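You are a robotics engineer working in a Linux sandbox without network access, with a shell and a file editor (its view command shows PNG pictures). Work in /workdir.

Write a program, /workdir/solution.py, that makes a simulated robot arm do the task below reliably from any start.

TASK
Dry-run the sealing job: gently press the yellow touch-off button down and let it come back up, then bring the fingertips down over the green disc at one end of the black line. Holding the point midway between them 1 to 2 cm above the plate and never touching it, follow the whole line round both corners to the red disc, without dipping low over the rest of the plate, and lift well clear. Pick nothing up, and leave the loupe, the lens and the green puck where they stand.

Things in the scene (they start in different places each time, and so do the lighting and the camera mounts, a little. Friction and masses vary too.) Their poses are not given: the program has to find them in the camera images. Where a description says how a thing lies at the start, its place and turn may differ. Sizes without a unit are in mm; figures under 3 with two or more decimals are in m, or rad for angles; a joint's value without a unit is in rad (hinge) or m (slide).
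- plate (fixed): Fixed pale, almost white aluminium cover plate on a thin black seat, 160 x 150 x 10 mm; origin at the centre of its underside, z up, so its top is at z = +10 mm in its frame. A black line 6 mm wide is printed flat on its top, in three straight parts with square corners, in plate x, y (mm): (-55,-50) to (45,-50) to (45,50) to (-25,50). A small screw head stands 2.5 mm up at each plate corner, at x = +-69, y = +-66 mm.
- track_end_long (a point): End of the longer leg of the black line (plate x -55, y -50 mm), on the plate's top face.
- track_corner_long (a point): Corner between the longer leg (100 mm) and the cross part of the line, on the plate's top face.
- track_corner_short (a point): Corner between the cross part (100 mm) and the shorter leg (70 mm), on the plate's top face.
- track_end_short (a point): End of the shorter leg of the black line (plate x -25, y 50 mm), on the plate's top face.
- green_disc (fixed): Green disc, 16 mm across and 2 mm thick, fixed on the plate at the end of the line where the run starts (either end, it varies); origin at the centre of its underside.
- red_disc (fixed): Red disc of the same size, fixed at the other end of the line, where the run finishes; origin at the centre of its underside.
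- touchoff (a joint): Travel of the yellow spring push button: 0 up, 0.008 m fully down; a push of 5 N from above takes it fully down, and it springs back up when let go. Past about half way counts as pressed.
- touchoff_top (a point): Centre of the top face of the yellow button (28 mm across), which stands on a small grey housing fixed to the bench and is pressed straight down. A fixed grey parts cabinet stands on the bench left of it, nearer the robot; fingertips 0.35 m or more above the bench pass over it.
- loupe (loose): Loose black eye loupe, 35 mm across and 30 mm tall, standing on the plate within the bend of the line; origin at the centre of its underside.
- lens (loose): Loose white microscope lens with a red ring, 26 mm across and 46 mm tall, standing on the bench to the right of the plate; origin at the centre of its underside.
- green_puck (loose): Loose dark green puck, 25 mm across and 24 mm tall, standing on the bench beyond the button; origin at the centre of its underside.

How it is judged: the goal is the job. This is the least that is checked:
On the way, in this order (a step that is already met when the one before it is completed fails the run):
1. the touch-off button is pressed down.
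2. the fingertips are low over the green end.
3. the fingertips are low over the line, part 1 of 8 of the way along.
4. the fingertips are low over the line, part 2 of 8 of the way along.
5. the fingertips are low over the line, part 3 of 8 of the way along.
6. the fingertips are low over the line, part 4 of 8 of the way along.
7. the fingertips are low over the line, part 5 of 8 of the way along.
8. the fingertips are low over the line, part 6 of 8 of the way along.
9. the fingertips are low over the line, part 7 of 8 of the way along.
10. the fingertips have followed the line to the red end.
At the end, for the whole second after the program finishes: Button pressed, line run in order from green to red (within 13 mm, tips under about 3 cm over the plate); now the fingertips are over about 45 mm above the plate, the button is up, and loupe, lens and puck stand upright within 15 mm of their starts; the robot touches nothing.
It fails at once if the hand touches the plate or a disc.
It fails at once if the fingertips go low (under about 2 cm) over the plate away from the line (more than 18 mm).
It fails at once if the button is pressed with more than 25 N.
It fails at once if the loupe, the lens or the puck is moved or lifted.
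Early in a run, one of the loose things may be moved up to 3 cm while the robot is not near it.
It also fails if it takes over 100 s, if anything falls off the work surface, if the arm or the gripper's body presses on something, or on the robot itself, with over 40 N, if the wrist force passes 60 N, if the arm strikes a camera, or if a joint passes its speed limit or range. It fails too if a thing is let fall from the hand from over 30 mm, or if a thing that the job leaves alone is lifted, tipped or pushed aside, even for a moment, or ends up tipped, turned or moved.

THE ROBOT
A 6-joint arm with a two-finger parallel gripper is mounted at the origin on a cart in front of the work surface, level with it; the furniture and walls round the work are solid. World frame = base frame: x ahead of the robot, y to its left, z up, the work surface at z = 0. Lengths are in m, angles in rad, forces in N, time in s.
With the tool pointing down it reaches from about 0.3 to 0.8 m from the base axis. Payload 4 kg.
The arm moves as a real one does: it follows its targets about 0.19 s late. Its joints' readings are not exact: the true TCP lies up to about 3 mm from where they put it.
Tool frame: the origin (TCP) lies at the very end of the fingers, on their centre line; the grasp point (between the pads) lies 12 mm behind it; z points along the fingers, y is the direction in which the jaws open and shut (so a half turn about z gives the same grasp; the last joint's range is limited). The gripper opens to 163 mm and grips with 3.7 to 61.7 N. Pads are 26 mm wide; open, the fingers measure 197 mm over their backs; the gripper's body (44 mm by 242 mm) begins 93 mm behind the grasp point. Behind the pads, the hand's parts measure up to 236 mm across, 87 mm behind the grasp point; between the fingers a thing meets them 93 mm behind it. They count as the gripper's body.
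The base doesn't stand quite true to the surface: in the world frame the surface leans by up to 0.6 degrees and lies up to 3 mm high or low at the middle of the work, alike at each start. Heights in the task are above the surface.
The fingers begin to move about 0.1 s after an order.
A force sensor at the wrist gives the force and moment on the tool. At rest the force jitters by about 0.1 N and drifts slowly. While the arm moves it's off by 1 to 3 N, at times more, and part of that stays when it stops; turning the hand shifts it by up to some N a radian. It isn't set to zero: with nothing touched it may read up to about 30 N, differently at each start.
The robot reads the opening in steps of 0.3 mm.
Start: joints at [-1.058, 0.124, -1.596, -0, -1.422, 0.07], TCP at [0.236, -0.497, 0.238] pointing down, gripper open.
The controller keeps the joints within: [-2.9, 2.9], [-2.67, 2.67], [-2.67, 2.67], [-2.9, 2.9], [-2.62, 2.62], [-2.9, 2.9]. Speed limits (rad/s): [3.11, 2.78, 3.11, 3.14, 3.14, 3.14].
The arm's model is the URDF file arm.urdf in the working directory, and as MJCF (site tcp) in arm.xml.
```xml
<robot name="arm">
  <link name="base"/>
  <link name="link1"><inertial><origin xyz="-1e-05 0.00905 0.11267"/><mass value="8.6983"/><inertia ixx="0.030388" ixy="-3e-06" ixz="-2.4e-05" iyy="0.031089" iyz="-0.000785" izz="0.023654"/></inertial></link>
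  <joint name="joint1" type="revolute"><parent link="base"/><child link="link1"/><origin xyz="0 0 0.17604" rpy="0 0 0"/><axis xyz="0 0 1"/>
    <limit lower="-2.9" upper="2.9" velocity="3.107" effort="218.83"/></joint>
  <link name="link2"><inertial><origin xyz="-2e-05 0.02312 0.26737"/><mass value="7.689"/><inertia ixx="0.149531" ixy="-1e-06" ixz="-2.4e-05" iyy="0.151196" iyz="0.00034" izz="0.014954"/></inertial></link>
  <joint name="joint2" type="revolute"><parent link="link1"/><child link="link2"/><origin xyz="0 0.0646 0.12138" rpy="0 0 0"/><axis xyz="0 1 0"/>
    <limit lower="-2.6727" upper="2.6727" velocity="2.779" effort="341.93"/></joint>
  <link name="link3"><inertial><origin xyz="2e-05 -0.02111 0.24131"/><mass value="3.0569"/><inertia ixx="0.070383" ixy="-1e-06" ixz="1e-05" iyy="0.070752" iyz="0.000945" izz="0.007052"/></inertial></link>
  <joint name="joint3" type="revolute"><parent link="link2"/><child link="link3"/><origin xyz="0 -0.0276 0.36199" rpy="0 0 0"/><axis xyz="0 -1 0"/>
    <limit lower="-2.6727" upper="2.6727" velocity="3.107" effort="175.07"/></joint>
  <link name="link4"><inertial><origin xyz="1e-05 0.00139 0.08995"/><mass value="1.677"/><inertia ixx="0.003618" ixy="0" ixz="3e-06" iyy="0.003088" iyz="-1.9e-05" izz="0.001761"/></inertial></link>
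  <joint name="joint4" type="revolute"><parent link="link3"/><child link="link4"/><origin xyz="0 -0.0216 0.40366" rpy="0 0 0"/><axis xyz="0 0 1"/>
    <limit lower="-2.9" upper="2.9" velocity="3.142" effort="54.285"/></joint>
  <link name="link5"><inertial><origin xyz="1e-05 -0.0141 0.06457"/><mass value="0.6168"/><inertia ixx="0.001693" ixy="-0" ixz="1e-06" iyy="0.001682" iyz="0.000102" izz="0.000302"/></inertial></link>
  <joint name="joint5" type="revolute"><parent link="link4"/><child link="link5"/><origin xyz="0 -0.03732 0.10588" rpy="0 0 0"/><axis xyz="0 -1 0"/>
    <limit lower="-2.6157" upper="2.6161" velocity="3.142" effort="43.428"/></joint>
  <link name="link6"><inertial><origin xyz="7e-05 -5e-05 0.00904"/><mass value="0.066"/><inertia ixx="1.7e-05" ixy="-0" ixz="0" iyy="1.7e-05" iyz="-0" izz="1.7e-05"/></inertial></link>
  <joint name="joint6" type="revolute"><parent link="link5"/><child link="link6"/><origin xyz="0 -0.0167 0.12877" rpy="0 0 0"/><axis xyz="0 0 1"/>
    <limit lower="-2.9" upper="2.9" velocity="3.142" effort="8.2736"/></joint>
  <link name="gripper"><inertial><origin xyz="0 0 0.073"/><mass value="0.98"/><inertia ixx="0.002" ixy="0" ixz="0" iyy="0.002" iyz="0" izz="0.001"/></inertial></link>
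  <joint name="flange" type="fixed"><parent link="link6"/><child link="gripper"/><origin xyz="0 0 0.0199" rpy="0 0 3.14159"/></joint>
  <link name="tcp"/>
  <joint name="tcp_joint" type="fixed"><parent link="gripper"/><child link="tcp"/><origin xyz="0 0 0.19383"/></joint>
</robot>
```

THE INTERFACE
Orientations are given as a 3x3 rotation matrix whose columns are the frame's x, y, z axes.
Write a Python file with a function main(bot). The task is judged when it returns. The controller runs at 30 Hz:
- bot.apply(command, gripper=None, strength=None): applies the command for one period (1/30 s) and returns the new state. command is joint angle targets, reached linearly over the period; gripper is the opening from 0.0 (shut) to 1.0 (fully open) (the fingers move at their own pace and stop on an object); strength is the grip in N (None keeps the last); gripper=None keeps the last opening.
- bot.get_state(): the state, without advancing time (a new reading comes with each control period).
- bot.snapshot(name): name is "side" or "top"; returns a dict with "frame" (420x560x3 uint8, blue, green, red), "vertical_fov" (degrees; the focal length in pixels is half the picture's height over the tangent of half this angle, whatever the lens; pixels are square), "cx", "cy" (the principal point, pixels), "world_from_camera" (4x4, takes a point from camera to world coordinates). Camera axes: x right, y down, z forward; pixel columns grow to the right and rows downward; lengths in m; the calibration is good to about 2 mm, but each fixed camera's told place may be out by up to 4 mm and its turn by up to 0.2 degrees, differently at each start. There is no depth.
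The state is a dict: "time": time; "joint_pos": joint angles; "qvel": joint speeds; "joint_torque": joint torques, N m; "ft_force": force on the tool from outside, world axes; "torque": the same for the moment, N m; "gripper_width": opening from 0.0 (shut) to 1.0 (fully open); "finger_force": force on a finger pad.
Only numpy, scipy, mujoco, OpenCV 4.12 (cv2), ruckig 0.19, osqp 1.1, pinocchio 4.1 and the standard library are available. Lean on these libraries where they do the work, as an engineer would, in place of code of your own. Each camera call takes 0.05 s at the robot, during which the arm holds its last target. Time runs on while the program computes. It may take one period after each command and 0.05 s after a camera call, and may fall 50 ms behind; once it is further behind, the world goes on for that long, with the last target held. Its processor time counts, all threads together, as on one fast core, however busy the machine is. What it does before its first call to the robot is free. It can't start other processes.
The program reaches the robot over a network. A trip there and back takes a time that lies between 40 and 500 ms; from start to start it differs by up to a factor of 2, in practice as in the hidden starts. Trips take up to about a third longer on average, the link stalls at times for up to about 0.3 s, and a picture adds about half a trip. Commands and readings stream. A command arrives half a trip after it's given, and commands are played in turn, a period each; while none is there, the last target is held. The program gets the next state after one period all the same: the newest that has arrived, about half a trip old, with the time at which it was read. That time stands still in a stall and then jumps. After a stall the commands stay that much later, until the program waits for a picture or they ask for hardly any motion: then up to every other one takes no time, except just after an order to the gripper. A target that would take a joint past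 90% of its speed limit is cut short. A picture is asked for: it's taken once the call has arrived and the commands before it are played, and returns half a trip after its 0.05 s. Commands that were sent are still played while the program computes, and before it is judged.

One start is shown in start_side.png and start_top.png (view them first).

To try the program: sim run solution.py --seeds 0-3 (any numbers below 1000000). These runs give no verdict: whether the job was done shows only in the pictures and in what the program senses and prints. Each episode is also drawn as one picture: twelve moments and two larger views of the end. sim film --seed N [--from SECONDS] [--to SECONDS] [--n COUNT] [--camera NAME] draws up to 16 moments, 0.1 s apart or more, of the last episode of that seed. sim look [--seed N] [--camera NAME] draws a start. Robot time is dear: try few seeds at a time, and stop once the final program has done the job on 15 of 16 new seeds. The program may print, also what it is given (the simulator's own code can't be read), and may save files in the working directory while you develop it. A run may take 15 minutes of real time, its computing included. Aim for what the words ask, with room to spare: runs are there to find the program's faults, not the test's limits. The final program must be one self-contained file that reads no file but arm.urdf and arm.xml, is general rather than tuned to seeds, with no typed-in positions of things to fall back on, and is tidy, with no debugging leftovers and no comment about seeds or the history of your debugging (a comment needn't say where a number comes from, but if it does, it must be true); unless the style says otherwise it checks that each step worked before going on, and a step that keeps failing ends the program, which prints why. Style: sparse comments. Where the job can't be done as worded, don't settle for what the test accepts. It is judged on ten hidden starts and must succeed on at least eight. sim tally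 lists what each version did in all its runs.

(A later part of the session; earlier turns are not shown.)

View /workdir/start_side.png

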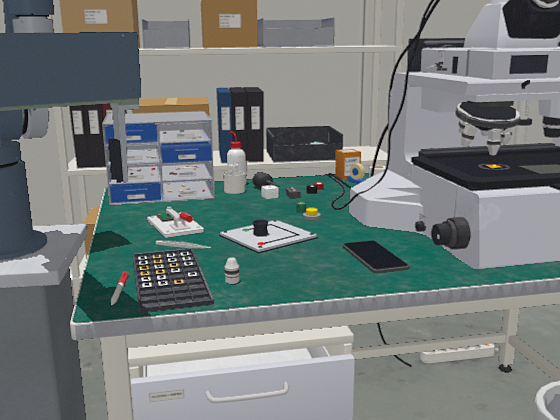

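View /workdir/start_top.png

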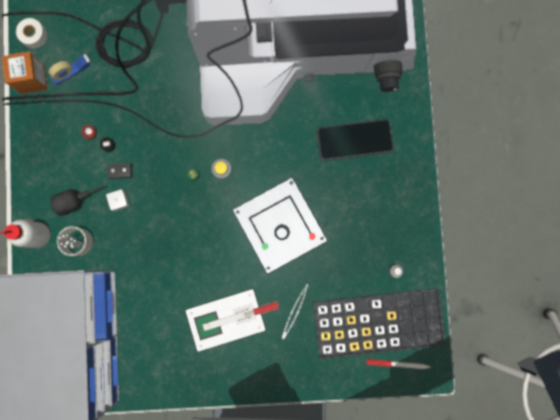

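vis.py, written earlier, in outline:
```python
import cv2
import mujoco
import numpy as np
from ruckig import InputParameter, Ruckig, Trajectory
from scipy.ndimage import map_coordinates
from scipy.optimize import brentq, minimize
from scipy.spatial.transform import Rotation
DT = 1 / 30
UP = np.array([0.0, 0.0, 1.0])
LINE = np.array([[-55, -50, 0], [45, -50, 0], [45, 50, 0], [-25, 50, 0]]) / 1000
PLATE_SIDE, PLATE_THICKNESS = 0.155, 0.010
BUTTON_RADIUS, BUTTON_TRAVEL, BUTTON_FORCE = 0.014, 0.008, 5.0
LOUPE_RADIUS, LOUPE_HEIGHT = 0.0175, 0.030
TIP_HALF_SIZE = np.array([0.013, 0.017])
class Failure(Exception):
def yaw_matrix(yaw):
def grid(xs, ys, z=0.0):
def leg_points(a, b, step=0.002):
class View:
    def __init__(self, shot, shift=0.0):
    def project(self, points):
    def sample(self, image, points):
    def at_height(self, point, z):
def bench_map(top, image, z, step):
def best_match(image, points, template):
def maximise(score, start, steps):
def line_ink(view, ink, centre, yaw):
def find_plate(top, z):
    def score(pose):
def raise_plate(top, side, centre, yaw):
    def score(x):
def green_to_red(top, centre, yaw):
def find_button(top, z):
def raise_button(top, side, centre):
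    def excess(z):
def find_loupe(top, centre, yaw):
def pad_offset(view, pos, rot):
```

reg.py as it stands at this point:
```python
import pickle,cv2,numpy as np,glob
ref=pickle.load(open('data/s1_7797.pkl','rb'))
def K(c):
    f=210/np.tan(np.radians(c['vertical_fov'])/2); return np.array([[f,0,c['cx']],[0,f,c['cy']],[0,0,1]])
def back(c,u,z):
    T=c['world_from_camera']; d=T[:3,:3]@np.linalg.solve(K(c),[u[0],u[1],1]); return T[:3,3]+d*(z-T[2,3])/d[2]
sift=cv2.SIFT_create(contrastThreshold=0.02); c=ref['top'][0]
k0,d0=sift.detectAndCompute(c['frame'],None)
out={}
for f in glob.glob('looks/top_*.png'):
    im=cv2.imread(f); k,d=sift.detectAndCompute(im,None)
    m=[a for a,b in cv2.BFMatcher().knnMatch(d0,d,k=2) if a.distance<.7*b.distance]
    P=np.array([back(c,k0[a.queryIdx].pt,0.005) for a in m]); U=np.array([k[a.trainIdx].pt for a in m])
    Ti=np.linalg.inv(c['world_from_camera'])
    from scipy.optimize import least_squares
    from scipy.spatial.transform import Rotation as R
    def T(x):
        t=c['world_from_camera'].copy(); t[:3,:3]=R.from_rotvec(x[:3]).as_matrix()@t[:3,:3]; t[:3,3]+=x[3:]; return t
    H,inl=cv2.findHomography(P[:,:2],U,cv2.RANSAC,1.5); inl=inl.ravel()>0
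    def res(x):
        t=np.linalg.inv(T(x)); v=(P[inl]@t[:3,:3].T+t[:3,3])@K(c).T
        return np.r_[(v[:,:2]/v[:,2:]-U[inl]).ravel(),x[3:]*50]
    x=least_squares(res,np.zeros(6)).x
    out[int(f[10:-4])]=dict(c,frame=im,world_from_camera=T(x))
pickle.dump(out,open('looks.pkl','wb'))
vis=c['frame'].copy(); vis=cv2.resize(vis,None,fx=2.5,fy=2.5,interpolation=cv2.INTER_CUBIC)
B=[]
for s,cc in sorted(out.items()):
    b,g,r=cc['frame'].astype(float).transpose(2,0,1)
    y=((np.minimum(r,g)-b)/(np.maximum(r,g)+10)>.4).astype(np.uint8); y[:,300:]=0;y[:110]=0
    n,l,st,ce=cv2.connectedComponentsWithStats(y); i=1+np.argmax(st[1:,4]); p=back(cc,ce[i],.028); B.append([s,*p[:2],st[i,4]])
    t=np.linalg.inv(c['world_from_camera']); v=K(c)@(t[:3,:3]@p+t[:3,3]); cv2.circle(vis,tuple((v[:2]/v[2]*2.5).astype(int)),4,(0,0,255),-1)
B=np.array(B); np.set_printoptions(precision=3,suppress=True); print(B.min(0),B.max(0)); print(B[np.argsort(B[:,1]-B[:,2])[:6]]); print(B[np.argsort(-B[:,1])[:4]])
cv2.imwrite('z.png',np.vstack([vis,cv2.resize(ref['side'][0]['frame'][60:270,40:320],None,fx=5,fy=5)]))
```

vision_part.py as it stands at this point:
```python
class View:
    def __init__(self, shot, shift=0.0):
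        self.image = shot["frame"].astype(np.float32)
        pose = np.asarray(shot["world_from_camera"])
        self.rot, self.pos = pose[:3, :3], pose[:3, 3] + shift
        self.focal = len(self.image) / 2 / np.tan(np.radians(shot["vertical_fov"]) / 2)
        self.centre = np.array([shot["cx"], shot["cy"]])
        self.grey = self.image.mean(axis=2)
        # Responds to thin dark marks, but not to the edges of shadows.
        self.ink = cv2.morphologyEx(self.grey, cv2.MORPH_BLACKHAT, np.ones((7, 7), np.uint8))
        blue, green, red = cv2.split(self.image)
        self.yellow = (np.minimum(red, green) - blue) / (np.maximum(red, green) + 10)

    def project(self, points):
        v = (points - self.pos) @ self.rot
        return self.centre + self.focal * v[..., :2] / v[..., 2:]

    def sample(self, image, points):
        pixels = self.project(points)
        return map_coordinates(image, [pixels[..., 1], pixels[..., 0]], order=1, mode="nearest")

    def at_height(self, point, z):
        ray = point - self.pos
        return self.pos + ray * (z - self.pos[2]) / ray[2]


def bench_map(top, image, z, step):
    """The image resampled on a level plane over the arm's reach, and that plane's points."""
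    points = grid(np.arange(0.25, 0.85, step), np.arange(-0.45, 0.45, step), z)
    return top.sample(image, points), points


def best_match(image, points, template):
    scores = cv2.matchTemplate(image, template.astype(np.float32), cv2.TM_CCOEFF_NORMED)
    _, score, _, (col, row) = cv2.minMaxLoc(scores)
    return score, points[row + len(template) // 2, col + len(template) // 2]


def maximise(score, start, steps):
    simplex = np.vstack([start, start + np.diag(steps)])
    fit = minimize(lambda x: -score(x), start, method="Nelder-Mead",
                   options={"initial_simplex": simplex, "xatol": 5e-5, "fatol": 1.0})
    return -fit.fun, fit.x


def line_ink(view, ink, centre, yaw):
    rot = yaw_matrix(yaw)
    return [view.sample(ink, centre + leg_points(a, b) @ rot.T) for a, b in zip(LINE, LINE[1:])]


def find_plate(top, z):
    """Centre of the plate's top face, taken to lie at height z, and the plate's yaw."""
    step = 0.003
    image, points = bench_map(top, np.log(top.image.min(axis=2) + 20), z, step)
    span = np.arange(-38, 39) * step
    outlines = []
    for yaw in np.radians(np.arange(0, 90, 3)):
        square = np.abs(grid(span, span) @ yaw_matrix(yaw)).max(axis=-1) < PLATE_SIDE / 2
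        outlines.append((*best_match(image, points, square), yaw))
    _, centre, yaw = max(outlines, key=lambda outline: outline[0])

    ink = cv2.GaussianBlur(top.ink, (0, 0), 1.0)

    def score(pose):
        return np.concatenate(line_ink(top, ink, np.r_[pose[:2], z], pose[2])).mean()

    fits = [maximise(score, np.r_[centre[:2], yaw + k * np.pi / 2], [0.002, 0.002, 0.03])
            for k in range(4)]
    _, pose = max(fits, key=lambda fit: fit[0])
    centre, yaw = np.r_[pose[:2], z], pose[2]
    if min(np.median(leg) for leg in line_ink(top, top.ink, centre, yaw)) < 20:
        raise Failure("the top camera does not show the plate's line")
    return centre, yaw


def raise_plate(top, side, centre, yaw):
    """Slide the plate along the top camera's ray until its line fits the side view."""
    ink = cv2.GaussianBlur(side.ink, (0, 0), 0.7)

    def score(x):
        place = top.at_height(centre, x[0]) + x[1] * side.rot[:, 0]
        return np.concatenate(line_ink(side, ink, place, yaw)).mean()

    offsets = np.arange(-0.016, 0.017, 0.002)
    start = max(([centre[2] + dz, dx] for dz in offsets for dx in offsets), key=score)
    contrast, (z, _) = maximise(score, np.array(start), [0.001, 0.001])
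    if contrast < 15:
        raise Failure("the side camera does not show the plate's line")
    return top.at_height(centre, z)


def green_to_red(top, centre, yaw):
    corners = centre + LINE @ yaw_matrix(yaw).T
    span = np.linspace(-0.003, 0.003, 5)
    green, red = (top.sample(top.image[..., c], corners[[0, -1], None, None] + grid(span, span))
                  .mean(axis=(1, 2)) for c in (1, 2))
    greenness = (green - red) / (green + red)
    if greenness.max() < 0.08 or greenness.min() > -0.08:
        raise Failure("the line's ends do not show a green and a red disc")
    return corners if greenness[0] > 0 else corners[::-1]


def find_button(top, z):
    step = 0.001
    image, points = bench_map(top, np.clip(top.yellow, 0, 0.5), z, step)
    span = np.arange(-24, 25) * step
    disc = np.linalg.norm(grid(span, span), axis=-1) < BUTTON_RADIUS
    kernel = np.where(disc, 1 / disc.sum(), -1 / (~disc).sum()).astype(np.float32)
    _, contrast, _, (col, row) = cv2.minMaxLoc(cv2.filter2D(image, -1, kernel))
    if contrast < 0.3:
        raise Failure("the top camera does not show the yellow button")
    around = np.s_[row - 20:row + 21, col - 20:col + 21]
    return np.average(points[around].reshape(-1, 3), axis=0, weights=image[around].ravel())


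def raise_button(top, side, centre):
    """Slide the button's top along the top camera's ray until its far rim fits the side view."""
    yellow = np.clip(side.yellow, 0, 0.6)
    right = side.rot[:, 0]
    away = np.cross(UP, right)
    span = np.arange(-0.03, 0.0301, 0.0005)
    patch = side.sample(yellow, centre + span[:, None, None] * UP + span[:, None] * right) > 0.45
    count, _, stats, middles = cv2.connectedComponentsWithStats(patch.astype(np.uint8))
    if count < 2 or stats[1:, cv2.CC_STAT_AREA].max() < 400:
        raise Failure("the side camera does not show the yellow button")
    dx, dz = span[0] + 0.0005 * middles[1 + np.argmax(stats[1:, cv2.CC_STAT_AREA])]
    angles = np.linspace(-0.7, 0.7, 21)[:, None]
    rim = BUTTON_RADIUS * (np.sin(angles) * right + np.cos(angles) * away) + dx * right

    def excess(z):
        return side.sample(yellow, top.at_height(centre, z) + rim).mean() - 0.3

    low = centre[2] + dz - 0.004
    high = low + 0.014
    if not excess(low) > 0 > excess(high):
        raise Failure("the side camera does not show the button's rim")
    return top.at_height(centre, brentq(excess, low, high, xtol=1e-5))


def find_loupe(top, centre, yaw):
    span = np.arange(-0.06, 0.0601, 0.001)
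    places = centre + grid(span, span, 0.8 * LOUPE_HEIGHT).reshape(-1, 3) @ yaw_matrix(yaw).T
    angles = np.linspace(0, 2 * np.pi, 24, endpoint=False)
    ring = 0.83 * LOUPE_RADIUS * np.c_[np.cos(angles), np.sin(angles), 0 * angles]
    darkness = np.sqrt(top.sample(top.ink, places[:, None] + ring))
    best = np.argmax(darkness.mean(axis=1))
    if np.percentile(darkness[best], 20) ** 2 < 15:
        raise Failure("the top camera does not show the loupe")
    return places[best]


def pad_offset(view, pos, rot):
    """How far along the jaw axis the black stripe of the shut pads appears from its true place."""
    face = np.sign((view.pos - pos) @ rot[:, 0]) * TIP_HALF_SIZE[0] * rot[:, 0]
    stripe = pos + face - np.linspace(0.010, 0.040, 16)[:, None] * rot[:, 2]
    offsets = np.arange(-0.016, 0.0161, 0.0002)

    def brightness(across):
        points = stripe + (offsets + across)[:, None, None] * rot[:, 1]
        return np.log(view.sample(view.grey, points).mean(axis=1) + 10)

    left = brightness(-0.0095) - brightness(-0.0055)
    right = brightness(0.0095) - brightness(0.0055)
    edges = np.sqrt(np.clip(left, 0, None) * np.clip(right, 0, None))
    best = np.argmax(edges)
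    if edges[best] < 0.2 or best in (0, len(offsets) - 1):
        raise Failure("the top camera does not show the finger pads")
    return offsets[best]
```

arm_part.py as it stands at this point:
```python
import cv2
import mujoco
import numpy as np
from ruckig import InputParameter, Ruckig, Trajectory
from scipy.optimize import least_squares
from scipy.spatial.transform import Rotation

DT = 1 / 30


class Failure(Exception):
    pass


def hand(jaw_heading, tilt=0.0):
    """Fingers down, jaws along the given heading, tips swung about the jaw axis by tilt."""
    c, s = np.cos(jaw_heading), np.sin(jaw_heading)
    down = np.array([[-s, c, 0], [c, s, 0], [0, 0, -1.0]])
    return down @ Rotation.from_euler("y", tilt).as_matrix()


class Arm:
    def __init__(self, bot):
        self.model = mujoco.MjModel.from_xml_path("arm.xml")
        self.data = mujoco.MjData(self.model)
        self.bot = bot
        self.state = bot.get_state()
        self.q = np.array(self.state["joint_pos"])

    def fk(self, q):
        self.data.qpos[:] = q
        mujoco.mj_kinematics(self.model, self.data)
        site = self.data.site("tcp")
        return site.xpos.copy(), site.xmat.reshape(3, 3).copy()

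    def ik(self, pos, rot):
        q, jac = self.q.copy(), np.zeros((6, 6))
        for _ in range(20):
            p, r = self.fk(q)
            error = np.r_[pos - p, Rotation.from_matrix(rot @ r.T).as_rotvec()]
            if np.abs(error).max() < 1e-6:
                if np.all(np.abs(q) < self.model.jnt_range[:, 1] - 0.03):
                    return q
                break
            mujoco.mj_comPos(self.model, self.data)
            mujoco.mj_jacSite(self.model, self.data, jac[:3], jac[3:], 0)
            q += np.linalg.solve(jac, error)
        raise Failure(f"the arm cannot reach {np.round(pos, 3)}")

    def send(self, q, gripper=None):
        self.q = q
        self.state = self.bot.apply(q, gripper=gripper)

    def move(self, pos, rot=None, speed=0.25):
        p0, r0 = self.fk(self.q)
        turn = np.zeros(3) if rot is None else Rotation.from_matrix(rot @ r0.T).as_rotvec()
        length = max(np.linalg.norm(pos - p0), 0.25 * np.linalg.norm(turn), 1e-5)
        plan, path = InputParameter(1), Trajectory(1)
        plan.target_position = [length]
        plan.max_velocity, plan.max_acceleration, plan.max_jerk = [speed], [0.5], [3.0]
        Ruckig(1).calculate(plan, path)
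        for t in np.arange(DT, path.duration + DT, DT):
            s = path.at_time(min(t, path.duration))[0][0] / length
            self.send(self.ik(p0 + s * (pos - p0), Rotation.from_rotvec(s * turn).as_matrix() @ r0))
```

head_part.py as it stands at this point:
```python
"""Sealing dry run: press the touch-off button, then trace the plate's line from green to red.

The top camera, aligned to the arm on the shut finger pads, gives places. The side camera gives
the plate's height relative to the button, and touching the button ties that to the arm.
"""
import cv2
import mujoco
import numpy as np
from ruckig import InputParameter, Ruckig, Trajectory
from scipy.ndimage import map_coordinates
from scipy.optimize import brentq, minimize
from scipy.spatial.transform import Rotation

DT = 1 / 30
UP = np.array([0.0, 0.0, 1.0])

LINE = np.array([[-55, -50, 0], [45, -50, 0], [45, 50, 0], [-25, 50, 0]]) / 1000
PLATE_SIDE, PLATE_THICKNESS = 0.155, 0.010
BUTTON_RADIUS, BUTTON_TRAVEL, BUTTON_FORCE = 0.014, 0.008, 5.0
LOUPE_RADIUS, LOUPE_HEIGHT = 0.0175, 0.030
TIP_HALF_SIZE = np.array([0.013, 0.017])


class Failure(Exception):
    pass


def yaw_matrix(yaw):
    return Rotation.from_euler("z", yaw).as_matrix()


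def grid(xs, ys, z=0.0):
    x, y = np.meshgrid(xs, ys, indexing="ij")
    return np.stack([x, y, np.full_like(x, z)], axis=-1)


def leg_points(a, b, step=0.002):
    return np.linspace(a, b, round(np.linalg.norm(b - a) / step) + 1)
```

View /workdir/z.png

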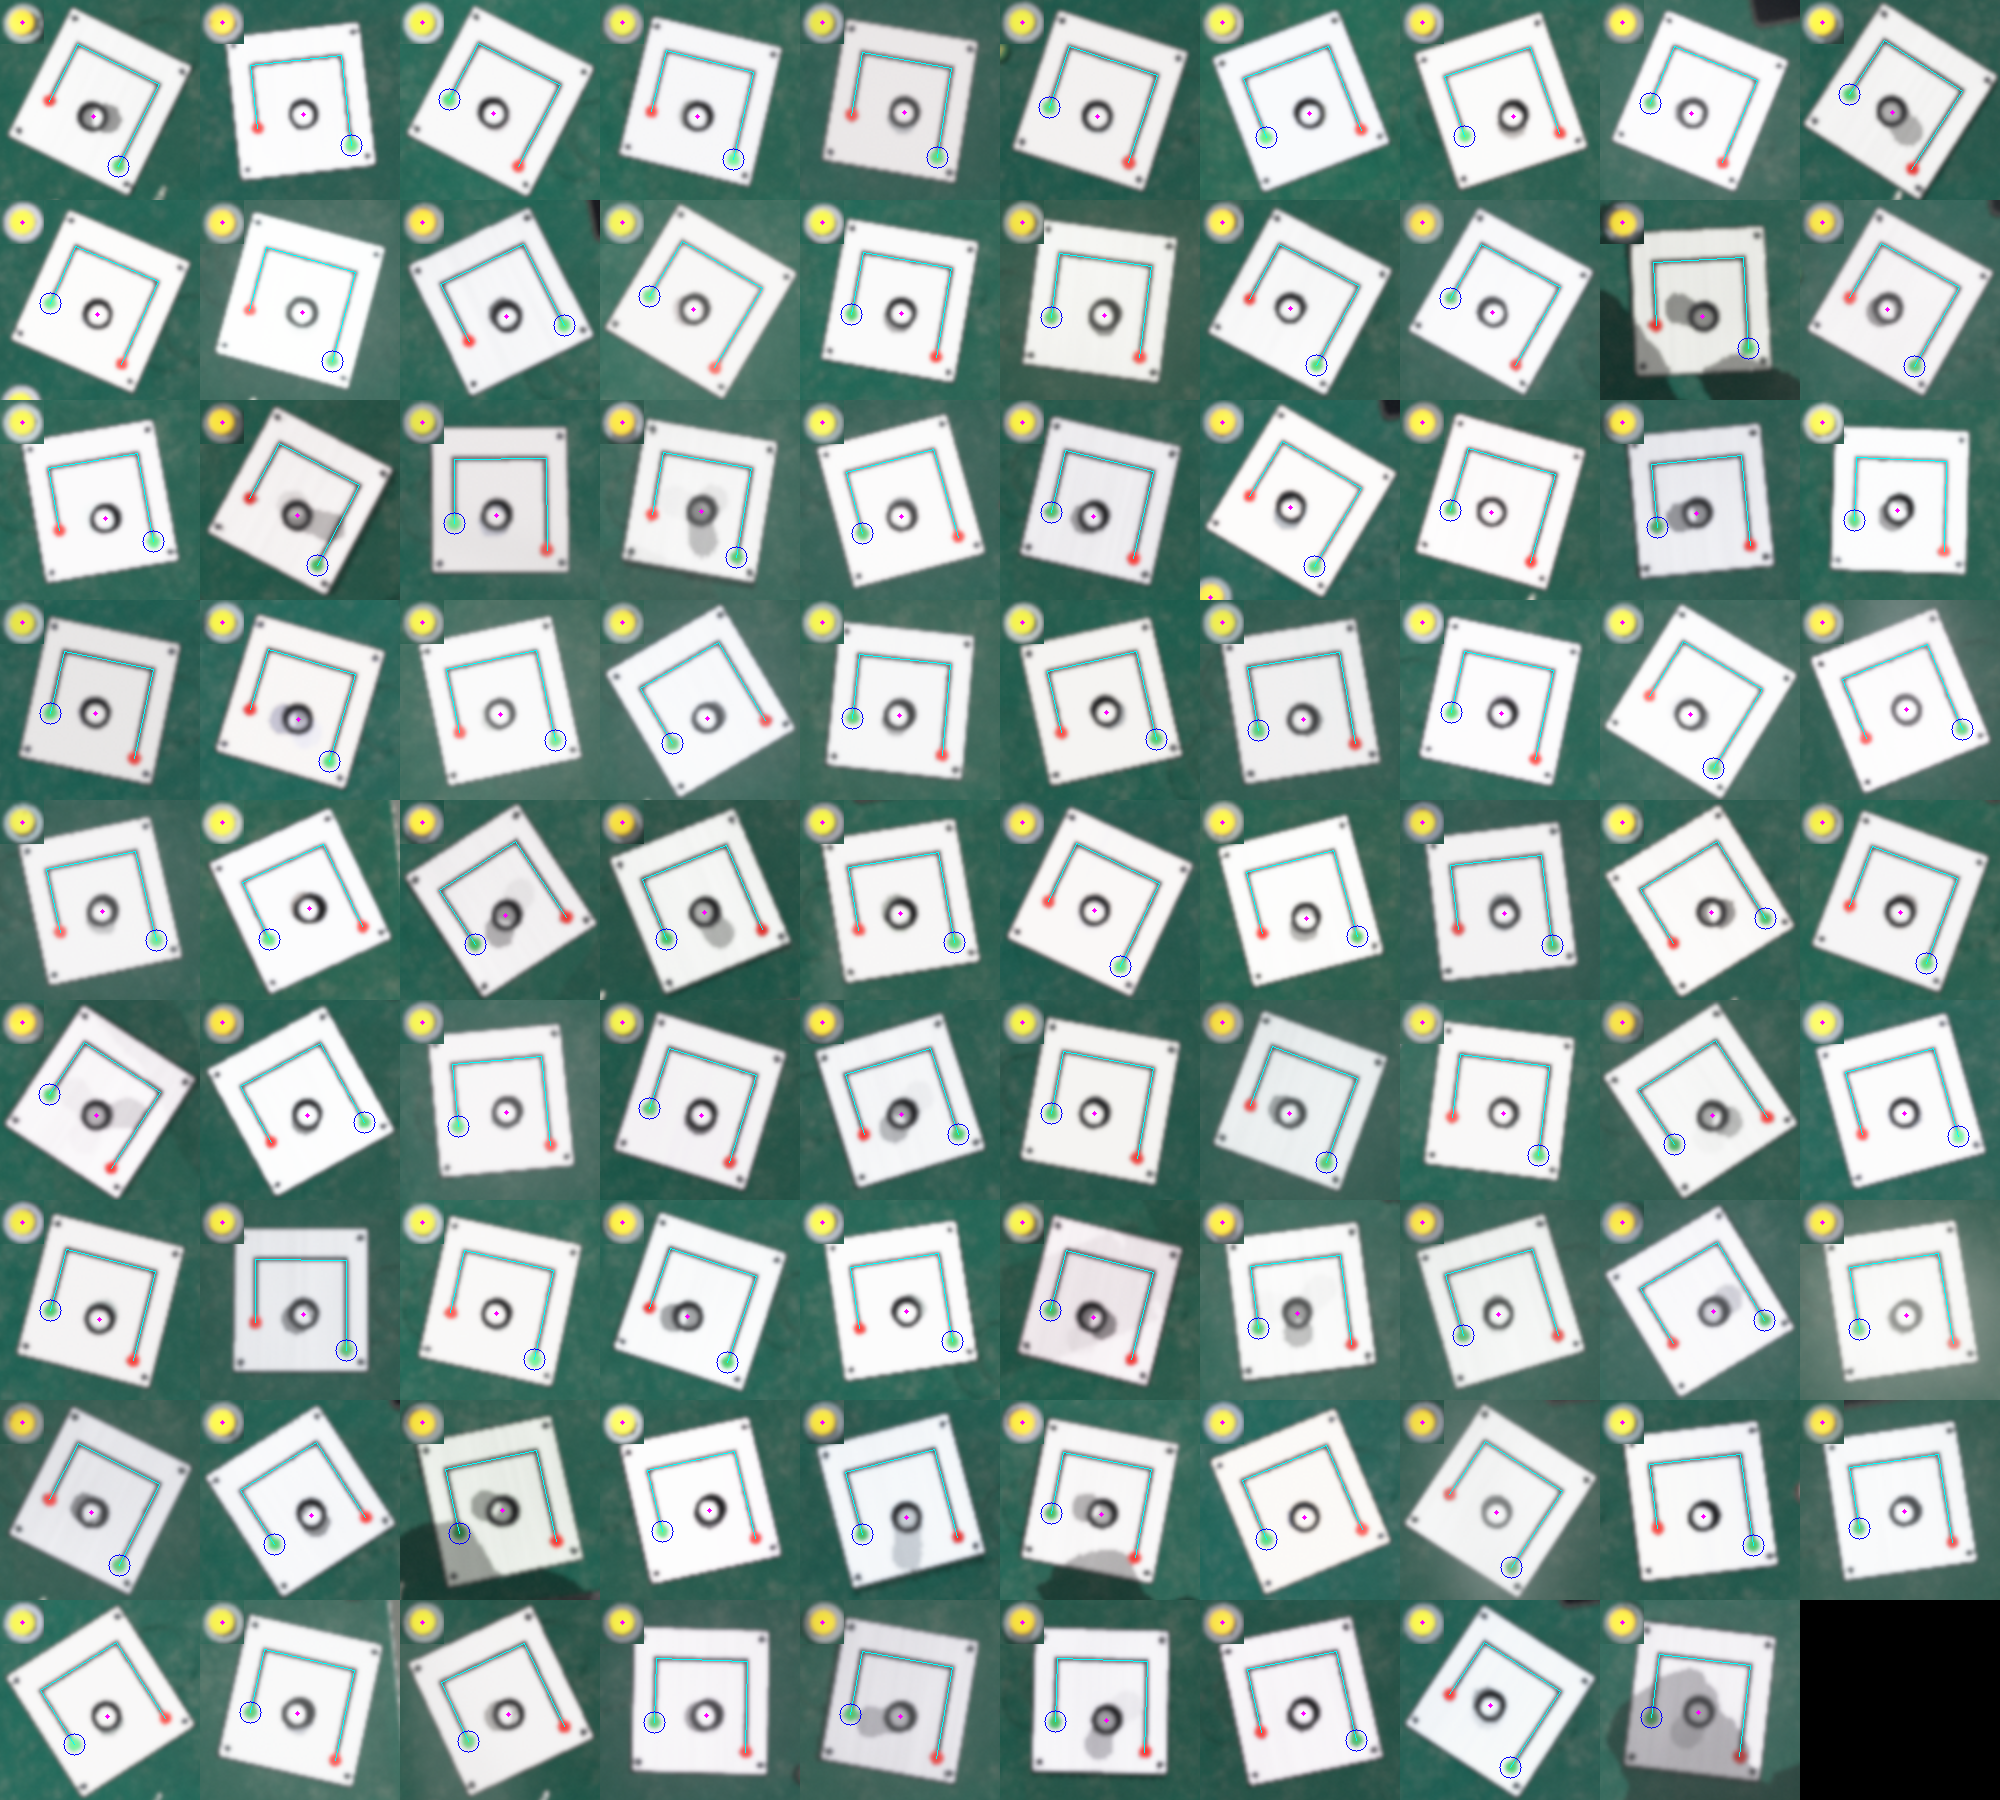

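```bash
cd /workdir; cat > t2.py <<'E'
from vis import *
import pickle,glob
np.set_printoptions(precision=4,suppress=True,linewidth=200)
pr=pickle.load(open('probe.pkl','rb'))
D=[(d['top'][0],d['side'][0]) for d in [pickle.load(open(f,'rb')) for f in glob.glob('data/*')]]+[(pr[0]['top'],pr[i]['side']) for i in (0,2)]
rows=[]
for a,b in D:
    t,s=View(a),View(b); p,y=find_plate(t,.012); p=raise_plate(t,s,p,y); q=raise_button(t,s,find_button(t,.025)); print(p,q,q[2]-p[2])
    def crop(v,c,w,h,k,pts):
        x,yy=np.round(v.project(c)).astype(int); im=cv2.resize(v.image[yy-h:yy+h,x-w:x+w].astype(np.uint8),None,fx=k,fy=k,interpolation=cv2.INTER_NEAREST)
        for u in v.project(pts): cv2.circle(im,tuple(np.round((u-[x-w,yy-h]+.5)*k).astype(int)),1,(255,0,255),-1)
        return im
    an=np.linspace(0,6.28,40); rim=q+.014*np.c_[np.cos(an),np.sin(an),0*an]
    ln=np.vstack([leg_points(a,b,.005) for a,b in zip(LINE,LINE[1:])])@yaw_matrix(y).T+p
    rows.append(np.hstack([crop(t,q,15,15,12,rim),crop(s,q,15,15,12,rim),crop(s,p,50,20,9,ln)]))
cv2.imwrite('z.png',np.vstack(rows))
ref=pickle.load(open('data/s1_7797.pkl','rb')); t=View(ref['top'][0]); s=View(ref['side'][0])
def back(v,u,z): return v.at_height(v.pos+v.rot@np.r_[(np.array(u)-v.centre)/v.focal,1],z)
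im=cv2.resize(ref['side'][0]['frame'],None,fx=3,fy=3)
for u,col in [((272,55),(0,0,255)),((402,50),(0,255,255)),((387,85),(255,0,0)),((197,63),(255,0,255)),((206,53),(0,255,0)),((240,105),(255,255,0))]:
    for z in np.arange(0,.41,.05):
        p=back(t,u,z); P=tuple((s.project(p)*3).astype(int)); cv2.circle(im,P,3,col,-1); cv2.putText(im,f'{p[0]:.2f},{z:.2f}',P,0,.4,col)
cv2.imwrite('z2.png',im[100:900,900:])
L=pickle.load(open('looks.pkl','rb'))
for k,c in L.items():
    p,y=find_plate(View(c),.012)
    if p[1]<-.13 or p[0]>.635: print(k,p,y,c['world_from_camera'][:3,3])
E
python3 t2.py
```

View /workdir/z.png

View /workdir/z2.png

```text
[ 0.5741 -0.0183  0.0114] [0.5151 0.2374 0.0256] 0.014264645910632145
[0.6299 0.0149 0.0084] [0.4581 0.1808 0.0225] 0.014120909759171463
[ 0.5764 -0.0435  0.0103] [0.5155 0.1835 0.022 ] 0.011690897559100133
[ 0.5764 -0.0435  0.0104] [0.5155 0.1835 0.022 ] 0.011654198297299967
56 [ 0.5972 -0.1755  0.012 ] 0.2687375332156336 [ 0.4652 -0.0081  1.3844]
57 [ 0.5781 -0.1574  0.012 ] 6.086746055489714 [ 0.4453 -0.0279  1.3673]
45 [ 0.5418 -0.1877  0.012 ] 0.37069875351516246 [ 0.4572 -0.0209  1.3695]
35 [ 0.5526 -0.137   0.012 ] 0.5322379320330322 [ 0.4657 -0.0129  1.3668]
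75 [ 0.59   -0.1945  0.012 ] 0.22044351441843146 [ 0.4546 -0.0087  1.3882]
38 [ 0.5749 -0.1497  0.012 ] 0.15802730701375026 [ 0.4553 -0.0357  1.3539]
60 [ 0.5819 -0.1402  0.012 ] 0.5855266861684301 [ 0.4638 -0.032   1.357 ]
83 [ 0.594  -0.2605  0.012 ] 6.051192153827378 [ 0.4718 -0.0102  1.3581]
74 [ 0.5309 -0.1862  0.012 ] 0.20041365164061875 [ 0.4399 -0.0279  1.3509]
88 [ 0.5923 -0.136   0.012 ] 0.22253437349959787 [ 0.4568 -0.0174  1.3647]
85 [ 0.5657 -0.1872  0.012 ] 6.254569147865017 [ 0.4661 -0.0116  1.3723]
27 [ 0.5655 -0.1424  0.012 ] 6.072142813847305 [ 0.4567 -0.0216  1.3907]
22 [ 0.5802 -0.1434  0.012 ] 0.18365817531118533 [ 0.4746 -0.013   1.3884]
42 [ 0.5791 -0.1634  0.012 ] 0.23530449127017566 [ 0.44   -0.0318  1.3663]
37 [0.6563 0.0544 0.012 ] 0.2384529947659242 [ 0.4715 -0.0062  1.3764]
14 [0.6527 0.0016 0.012 ] 0.4312076775293531 [ 0.4454 -0.0265  1.3513]
36 [ 0.5717 -0.2053  0.012 ] 6.16660793547196 [ 0.4462 -0.0263  1.3681]
71 [ 0.571 -0.162  0.012] 0.16075056999932547 [ 0.4381 -0.0344  1.3751]
13 [ 0.5496 -0.1326  0.012 ] 5.993431207675082 [ 0.4658 -0.0282  1.3587]
46 [ 0.6061 -0.1517  0.012 ] 0.1447386574822415 [ 0.4503 -0.0142  1.3586]
26 [ 0.559  -0.1694  0.012 ] 0.2533662040063449 [ 0.4508 -0.0383  1.3745]
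86 [ 0.5675 -0.17    0.012 ] 6.125159037136196 [ 0.4643 -0.0245  1.3666]
72 [ 0.5517 -0.1417  0.012 ] 5.816470133397663 [ 0.4664 -0.0105  1.3761]
87 [ 0.5756 -0.1306  0.012 ] 6.248044334199641 [ 0.4737 -0.0133  1.3828]
66 [0.6542 0.0369 0.012 ] 0.14688041383249084 [ 0.4701 -0.0193  1.3885]
70 [ 0.5621 -0.1489  0.012 ] 0.5561813208204114 [ 0.4544 -0.01    1.3723]
19 [0.646  0.0637 0.012 ] 5.751599558677549 [ 0.4495 -0.0299  1.3843]
24 [ 0.5897 -0.1318  0.012 ] -0.0014045980667500815 [ 0.4718 -0.0161  1.3632]
17 [ 0.5951 -0.1806  0.012 ] 6.124931335161645 [ 0.4727 -0.0061  1.3524]
39 [ 0.5809 -0.1749  0.012 ] 6.0473088247183675 [ 0.4623 -0.0315  1.3765]
43 [ 0.5907 -0.2518  0.012 ] 0.4037965895020782 [0.4766 0.0014 1.3776]
80 [ 0.5957 -0.2245  0.012 ] 0.11259144365003534 [ 0.448  -0.0227  1.3523]
81 [ 0.6155 -0.2021  0.012 ] 0.12990442431726296 [ 0.4476 -0.0338  1.3892]
77 [ 0.5852 -0.1312  0.012 ] 6.085491795641115 [ 0.4664 -0.0228  1.3915]
10 [ 0.6354 -0.0401  0.012 ] 5.859540590220952 [ 0.4607 -0.0158  1.3881]
```

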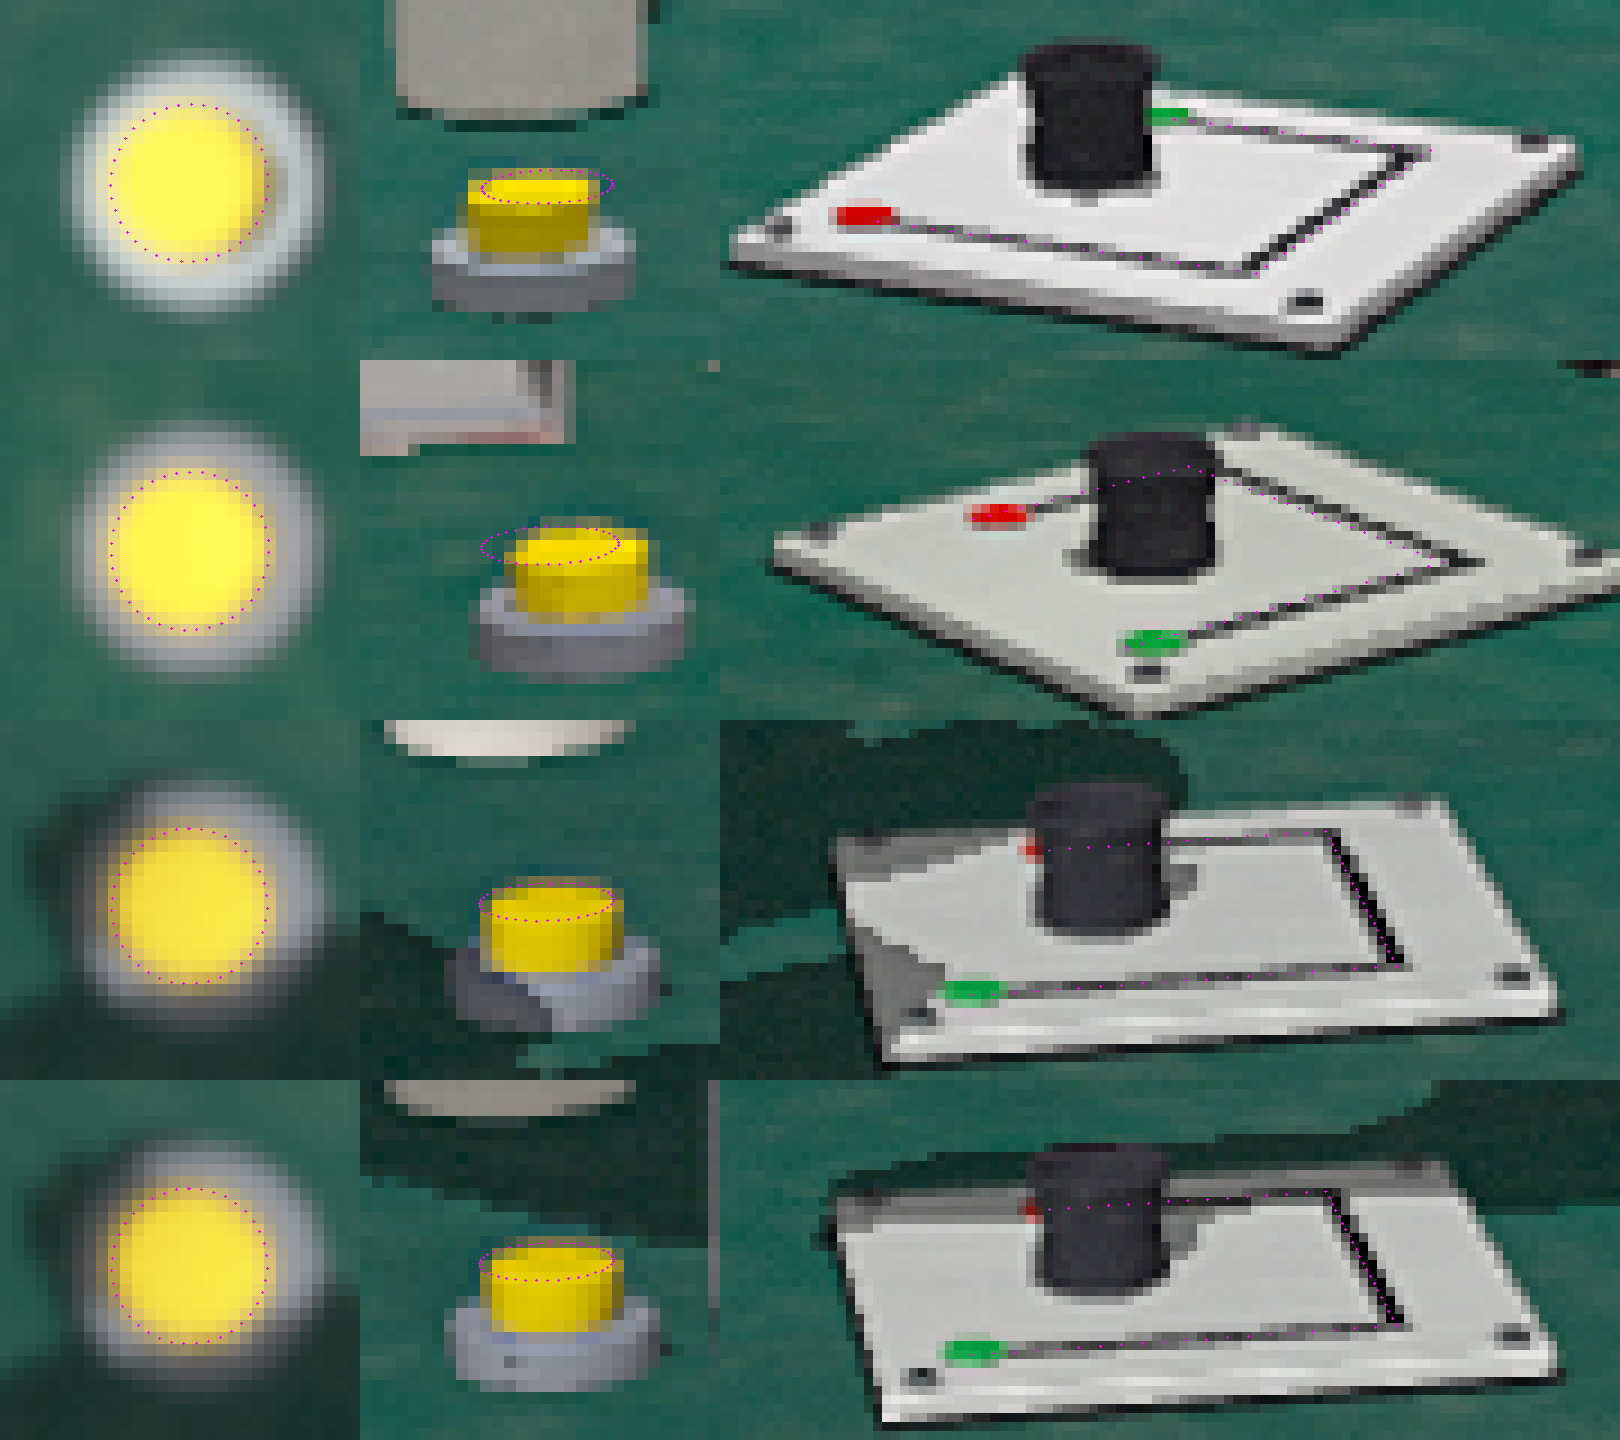

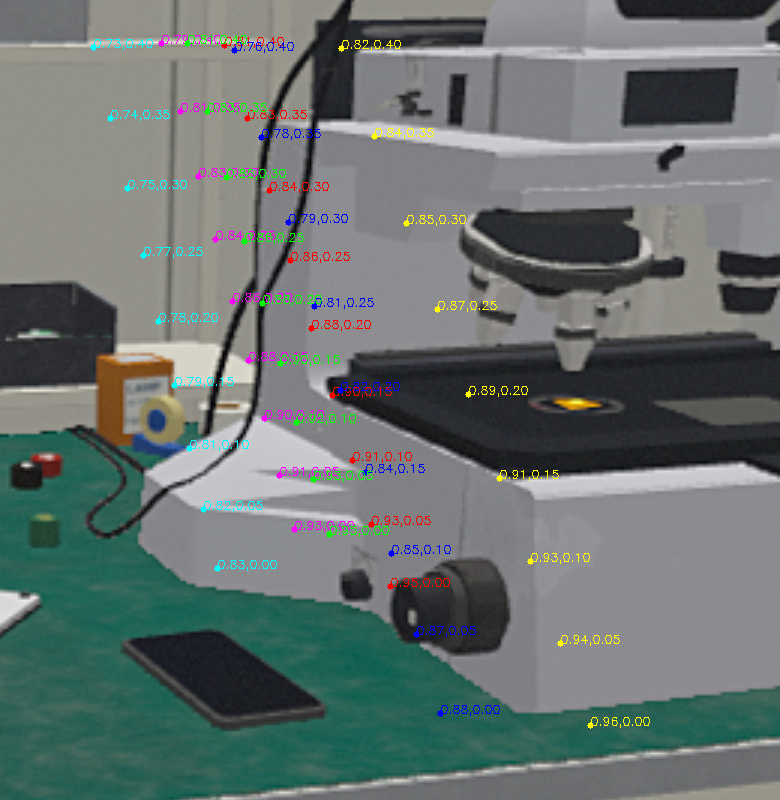

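```bash
cd /workdir; python3 - <<'E'
s=open('vision_part.py').read()
a=s.index('def raise_button'); b=s.index('def find_loupe')
s=s[:a]+'''def raise_button(top, side, centre):
    """Slide the button's top along the top camera's ray until its far rim fits the side view."""
    right = side.rot[:, 0]
    span = np.arange(-0.03, 0.0301, 0.0005)
    window = centre + span[:, None, None] * UP + span[:, None] * right
    patch = (side.sample(side.yellow, window) > 0.5).astype(np.uint8)
    count, _, stats, middles = cv2.connectedComponentsWithStats(patch)
    if count < 2 or stats[1:, cv2.CC_STAT_AREA].max() < 400:
        raise Failure("the side camera does not show the yellow button")
    dx, dz = span[0] + 0.0005 * middles[1 + np.argmax(stats[1:, cv2.CC_STAT_AREA])]

    angles = np.linspace(-0.9, 0.9, 25)[:, None]
    rim = dx * right + BUTTON_RADIUS * (np.sin(angles) * right + np.cos(angles) * np.cross(UP, right))
    warmth = side.image[..., 2] - side.image[..., 0]
    heights = centre[2] + dz + np.arange(0, 0.014, 0.0001)
    profile = np.array([side.sample(warmth, top.at_height(centre, z) + rim).mean() for z in heights])
    if np.ptp(profile) < 40:
        raise Failure("the side camera does not show the button's rim")
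    inside = profile > (profile.max() + profile[-1]) / 2
    return top.at_height(centre, heights[inside].max())


'''+s[b:]
open('vision_part.py','w').write(s)
E
sed -i 's/import brentq, minimize/import minimize/' head_part.py
cat > arm_part.py <<'E'
def hand(heading, tilt=0.0):
    """Fingers down and jaws along the heading, then tilted about the jaw axis."""
    down = yaw_matrix(heading) @ np.array([[0, 1, 0], [1, 0, 0], [0, 0, -1.0]])
    return down @ Rotation.from_euler("y", tilt).as_matrix()


class Arm:
    def __init__(self, bot):
        self.model = mujoco.MjModel.from_xml_path("arm.xml")
        self.data = mujoco.MjData(self.model)
        self.bot = bot
        self.state = bot.get_state()
        self.q = np.array(self.state["joint_pos"])

    def fk(self, q):
        self.data.qpos[:] = q
        mujoco.mj_kinematics(self.model, self.data)
        site = self.data.site("tcp")
        return site.xpos.copy(), site.xmat.reshape(3, 3).copy()

    def ik(self, pos, rot):
        q, jac = self.q.copy(), np.zeros((6, 6))
        for _ in range(20):
            p, r = self.fk(q)
            error = np.r_[pos - p, Rotation.from_matrix(rot @ r.T).as_rotvec()]
            if np.abs(error).max() < 1e-6 and np.all(np.abs(q) < self.model.jnt_range[:, 1] - 0.03):
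                return q
            mujoco.mj_comPos(self.model, self.data)
            mujoco.mj_jacSite(self.model, self.data, jac[:3], jac[3:], 0)
            q += np.linalg.solve(jac, error)
        raise Failure(f"the arm cannot reach {np.round(pos, 3)}")

    def measured(self):
        return self.fk(self.state["joint_pos"])

    def send(self, q, gripper=None):
        self.q = q
        self.state = self.bot.apply(q, gripper=gripper)

    def follow(self, points, rot=None, speed=0.3, watch=None):
        """Move from the last target through the points, turning evenly to rot, and stop."""
        pos, start = self.fk(self.q)
        points = np.vstack([pos, points])
        turn = np.zeros(3) if rot is None else Rotation.from_matrix(rot @ start.T).as_rotvec()
        along = np.r_[0, np.cumsum(np.linalg.norm(np.diff(points, axis=0), axis=1) + 1e-9)]
        length = max(along[-1], 0.3 * np.linalg.norm(turn))
        plan, timing = InputParameter(1), Trajectory(1)
        plan.target_position = [length]
        plan.max_velocity, plan.max_acceleration, plan.max_jerk = [speed], [2 * speed], [12 * speed]
        Ruckig(1).calculate(plan, timing)
        for t in np.arange(DT, timing.duration + DT, DT):
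            share = timing.at_time(min(t, timing.duration))[0][0] / length
            pos = np.array([np.interp(share * along[-1], along, axis) for axis in points.T])
            self.send(self.ik(pos, Rotation.from_rotvec(share * turn).as_matrix() @ start))
            if watch:
                watch()

    def settle(self, tolerance=0.0005, watch=None):
        goal = self.fk(self.q)[0]
        for _ in range(120):
            self.send(self.q)
            if watch:
                watch()
            if (np.linalg.norm(self.measured()[0] - goal) < tolerance
                    and np.abs(self.state["joint_pos"] - self.q).max() < 0.003):
                return
        raise Failure(f"the arm did not arrive at {np.round(goal, 3)}")


E
cat head_part.py vision_part.py arm_part.py > probe.py; cat >> probe.py <<'E'
import pickle
def main(bot):
    a=Arm(bot); log=[]; shots={}
    ts,ss=bot.snapshot('top'),bot.snapshot('side'); t,s=View(ts),View(ss); shots['start']=(ts,ss)
    p,y=find_plate(t,.012); p=raise_plate(t,s,p,y); q=raise_button(t,s,find_button(t,.025)); print(p,y,q,q[2]-p[2])
    a.send(a.q,0.0)
    a.follow(p+.2*UP,hand(-np.pi))
    sh=np.zeros(3)
    for h in(-np.pi,-np.pi/2):
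        a.follow(p+.09*UP,hand(h,0.6)); a.settle()
        ts2=bot.snapshot('top'); pose=a.measured(); shots[h]=(ts2,bot.snapshot('side'),pose)
        o=pad_offset(View(ts2),*pose); print(h,o,pose[1][:,2],a.state['time']); sh-=o*pose[1][:,1]
    t=View(ts,sh); p,y=find_plate(t,.012); p=raise_plate(t,s,p,y); q=raise_button(t,s,find_button(t,.025)); print(p,y,q,q[2]-p[2])
    a.follow(q+.08*UP,hand(-.75*np.pi)); a.follow(q+.012*UP,speed=.1); a.settle()
    def w(): log.append(np.r_[a.state['time'],a.fk(a.q)[0][2]-q[2],a.measured()[0][2]-q[2],a.state['ft_force']])
    for i in range(15): a.send(a.q); w()
    f0=np.mean(log,0)[5]; z=.012
    while z>-.014:
        z-=.001; a.follow(q+z*UP,speed=.01,watch=w); a.settle(watch=w)
        for i in range(6): a.send(a.q); w()
        if np.mean(log[-4:],0)[5]-f0>4.2: break
    shots['down']=(bot.snapshot('top'),bot.snapshot('side'),a.measured())
    a.follow(q+.010*UP,speed=.004,watch=w); a.settle(watch=w)
    for i in range(15): a.send(a.q); w()
    a.follow(q+(z+.001)*UP,speed=.004,watch=w); a.settle(watch=w)
    for i in range(15): a.send(a.q); w()
    a.follow(q+.05*UP,speed=.05,watch=w); a.settle(watch=w)
    pickle.dump((np.array(log),shots),open(f'/workdir/press_{int(p[0]*1e4)}.pkl','wb'))
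E
sim run probe.py --seeds 18-18; ls press*; python3 -c "import matplotlib"
```

```text
seed 18: ran (51.18 s, 0.34 s of it while the program computed)
  peaks (forces smoothed over 0.04 s; joint_speed as a share of its limit): {'wrist_N': 5.01, 'joint_speed': 0.68}
  printed:
    [ 0.59478715 -0.02708263  0.01448907] 5.7793435600720136 [0.5063339  0.30481166 0.02821049] 0.013721425564717782
    -3.141592653589793 0.0019999999999998908 [ 4.32332905e-04 -5.64347864e-01 -8.25536978e-01] 5.6917
    -1.5707963267948966 -0.004600000000000069 [ 5.65305389e-01 -2.34086955e-05 -8.24881699e-01] 9.5167
    [ 0.59662198 -0.03168187  0.01601562] 5.779290313149326 [0.50827766 0.29991232 0.02943219] 0.013416575278317522
seed 18 drawn, picture: /workdir/pics/film_4_18.png
1 run
press_5966.pkl
Traceback (most recent call last):
  File "<string>", line 1, in <module>
    import matplotlib
ModuleNotFoundError: No module named 'matplotlib'
```

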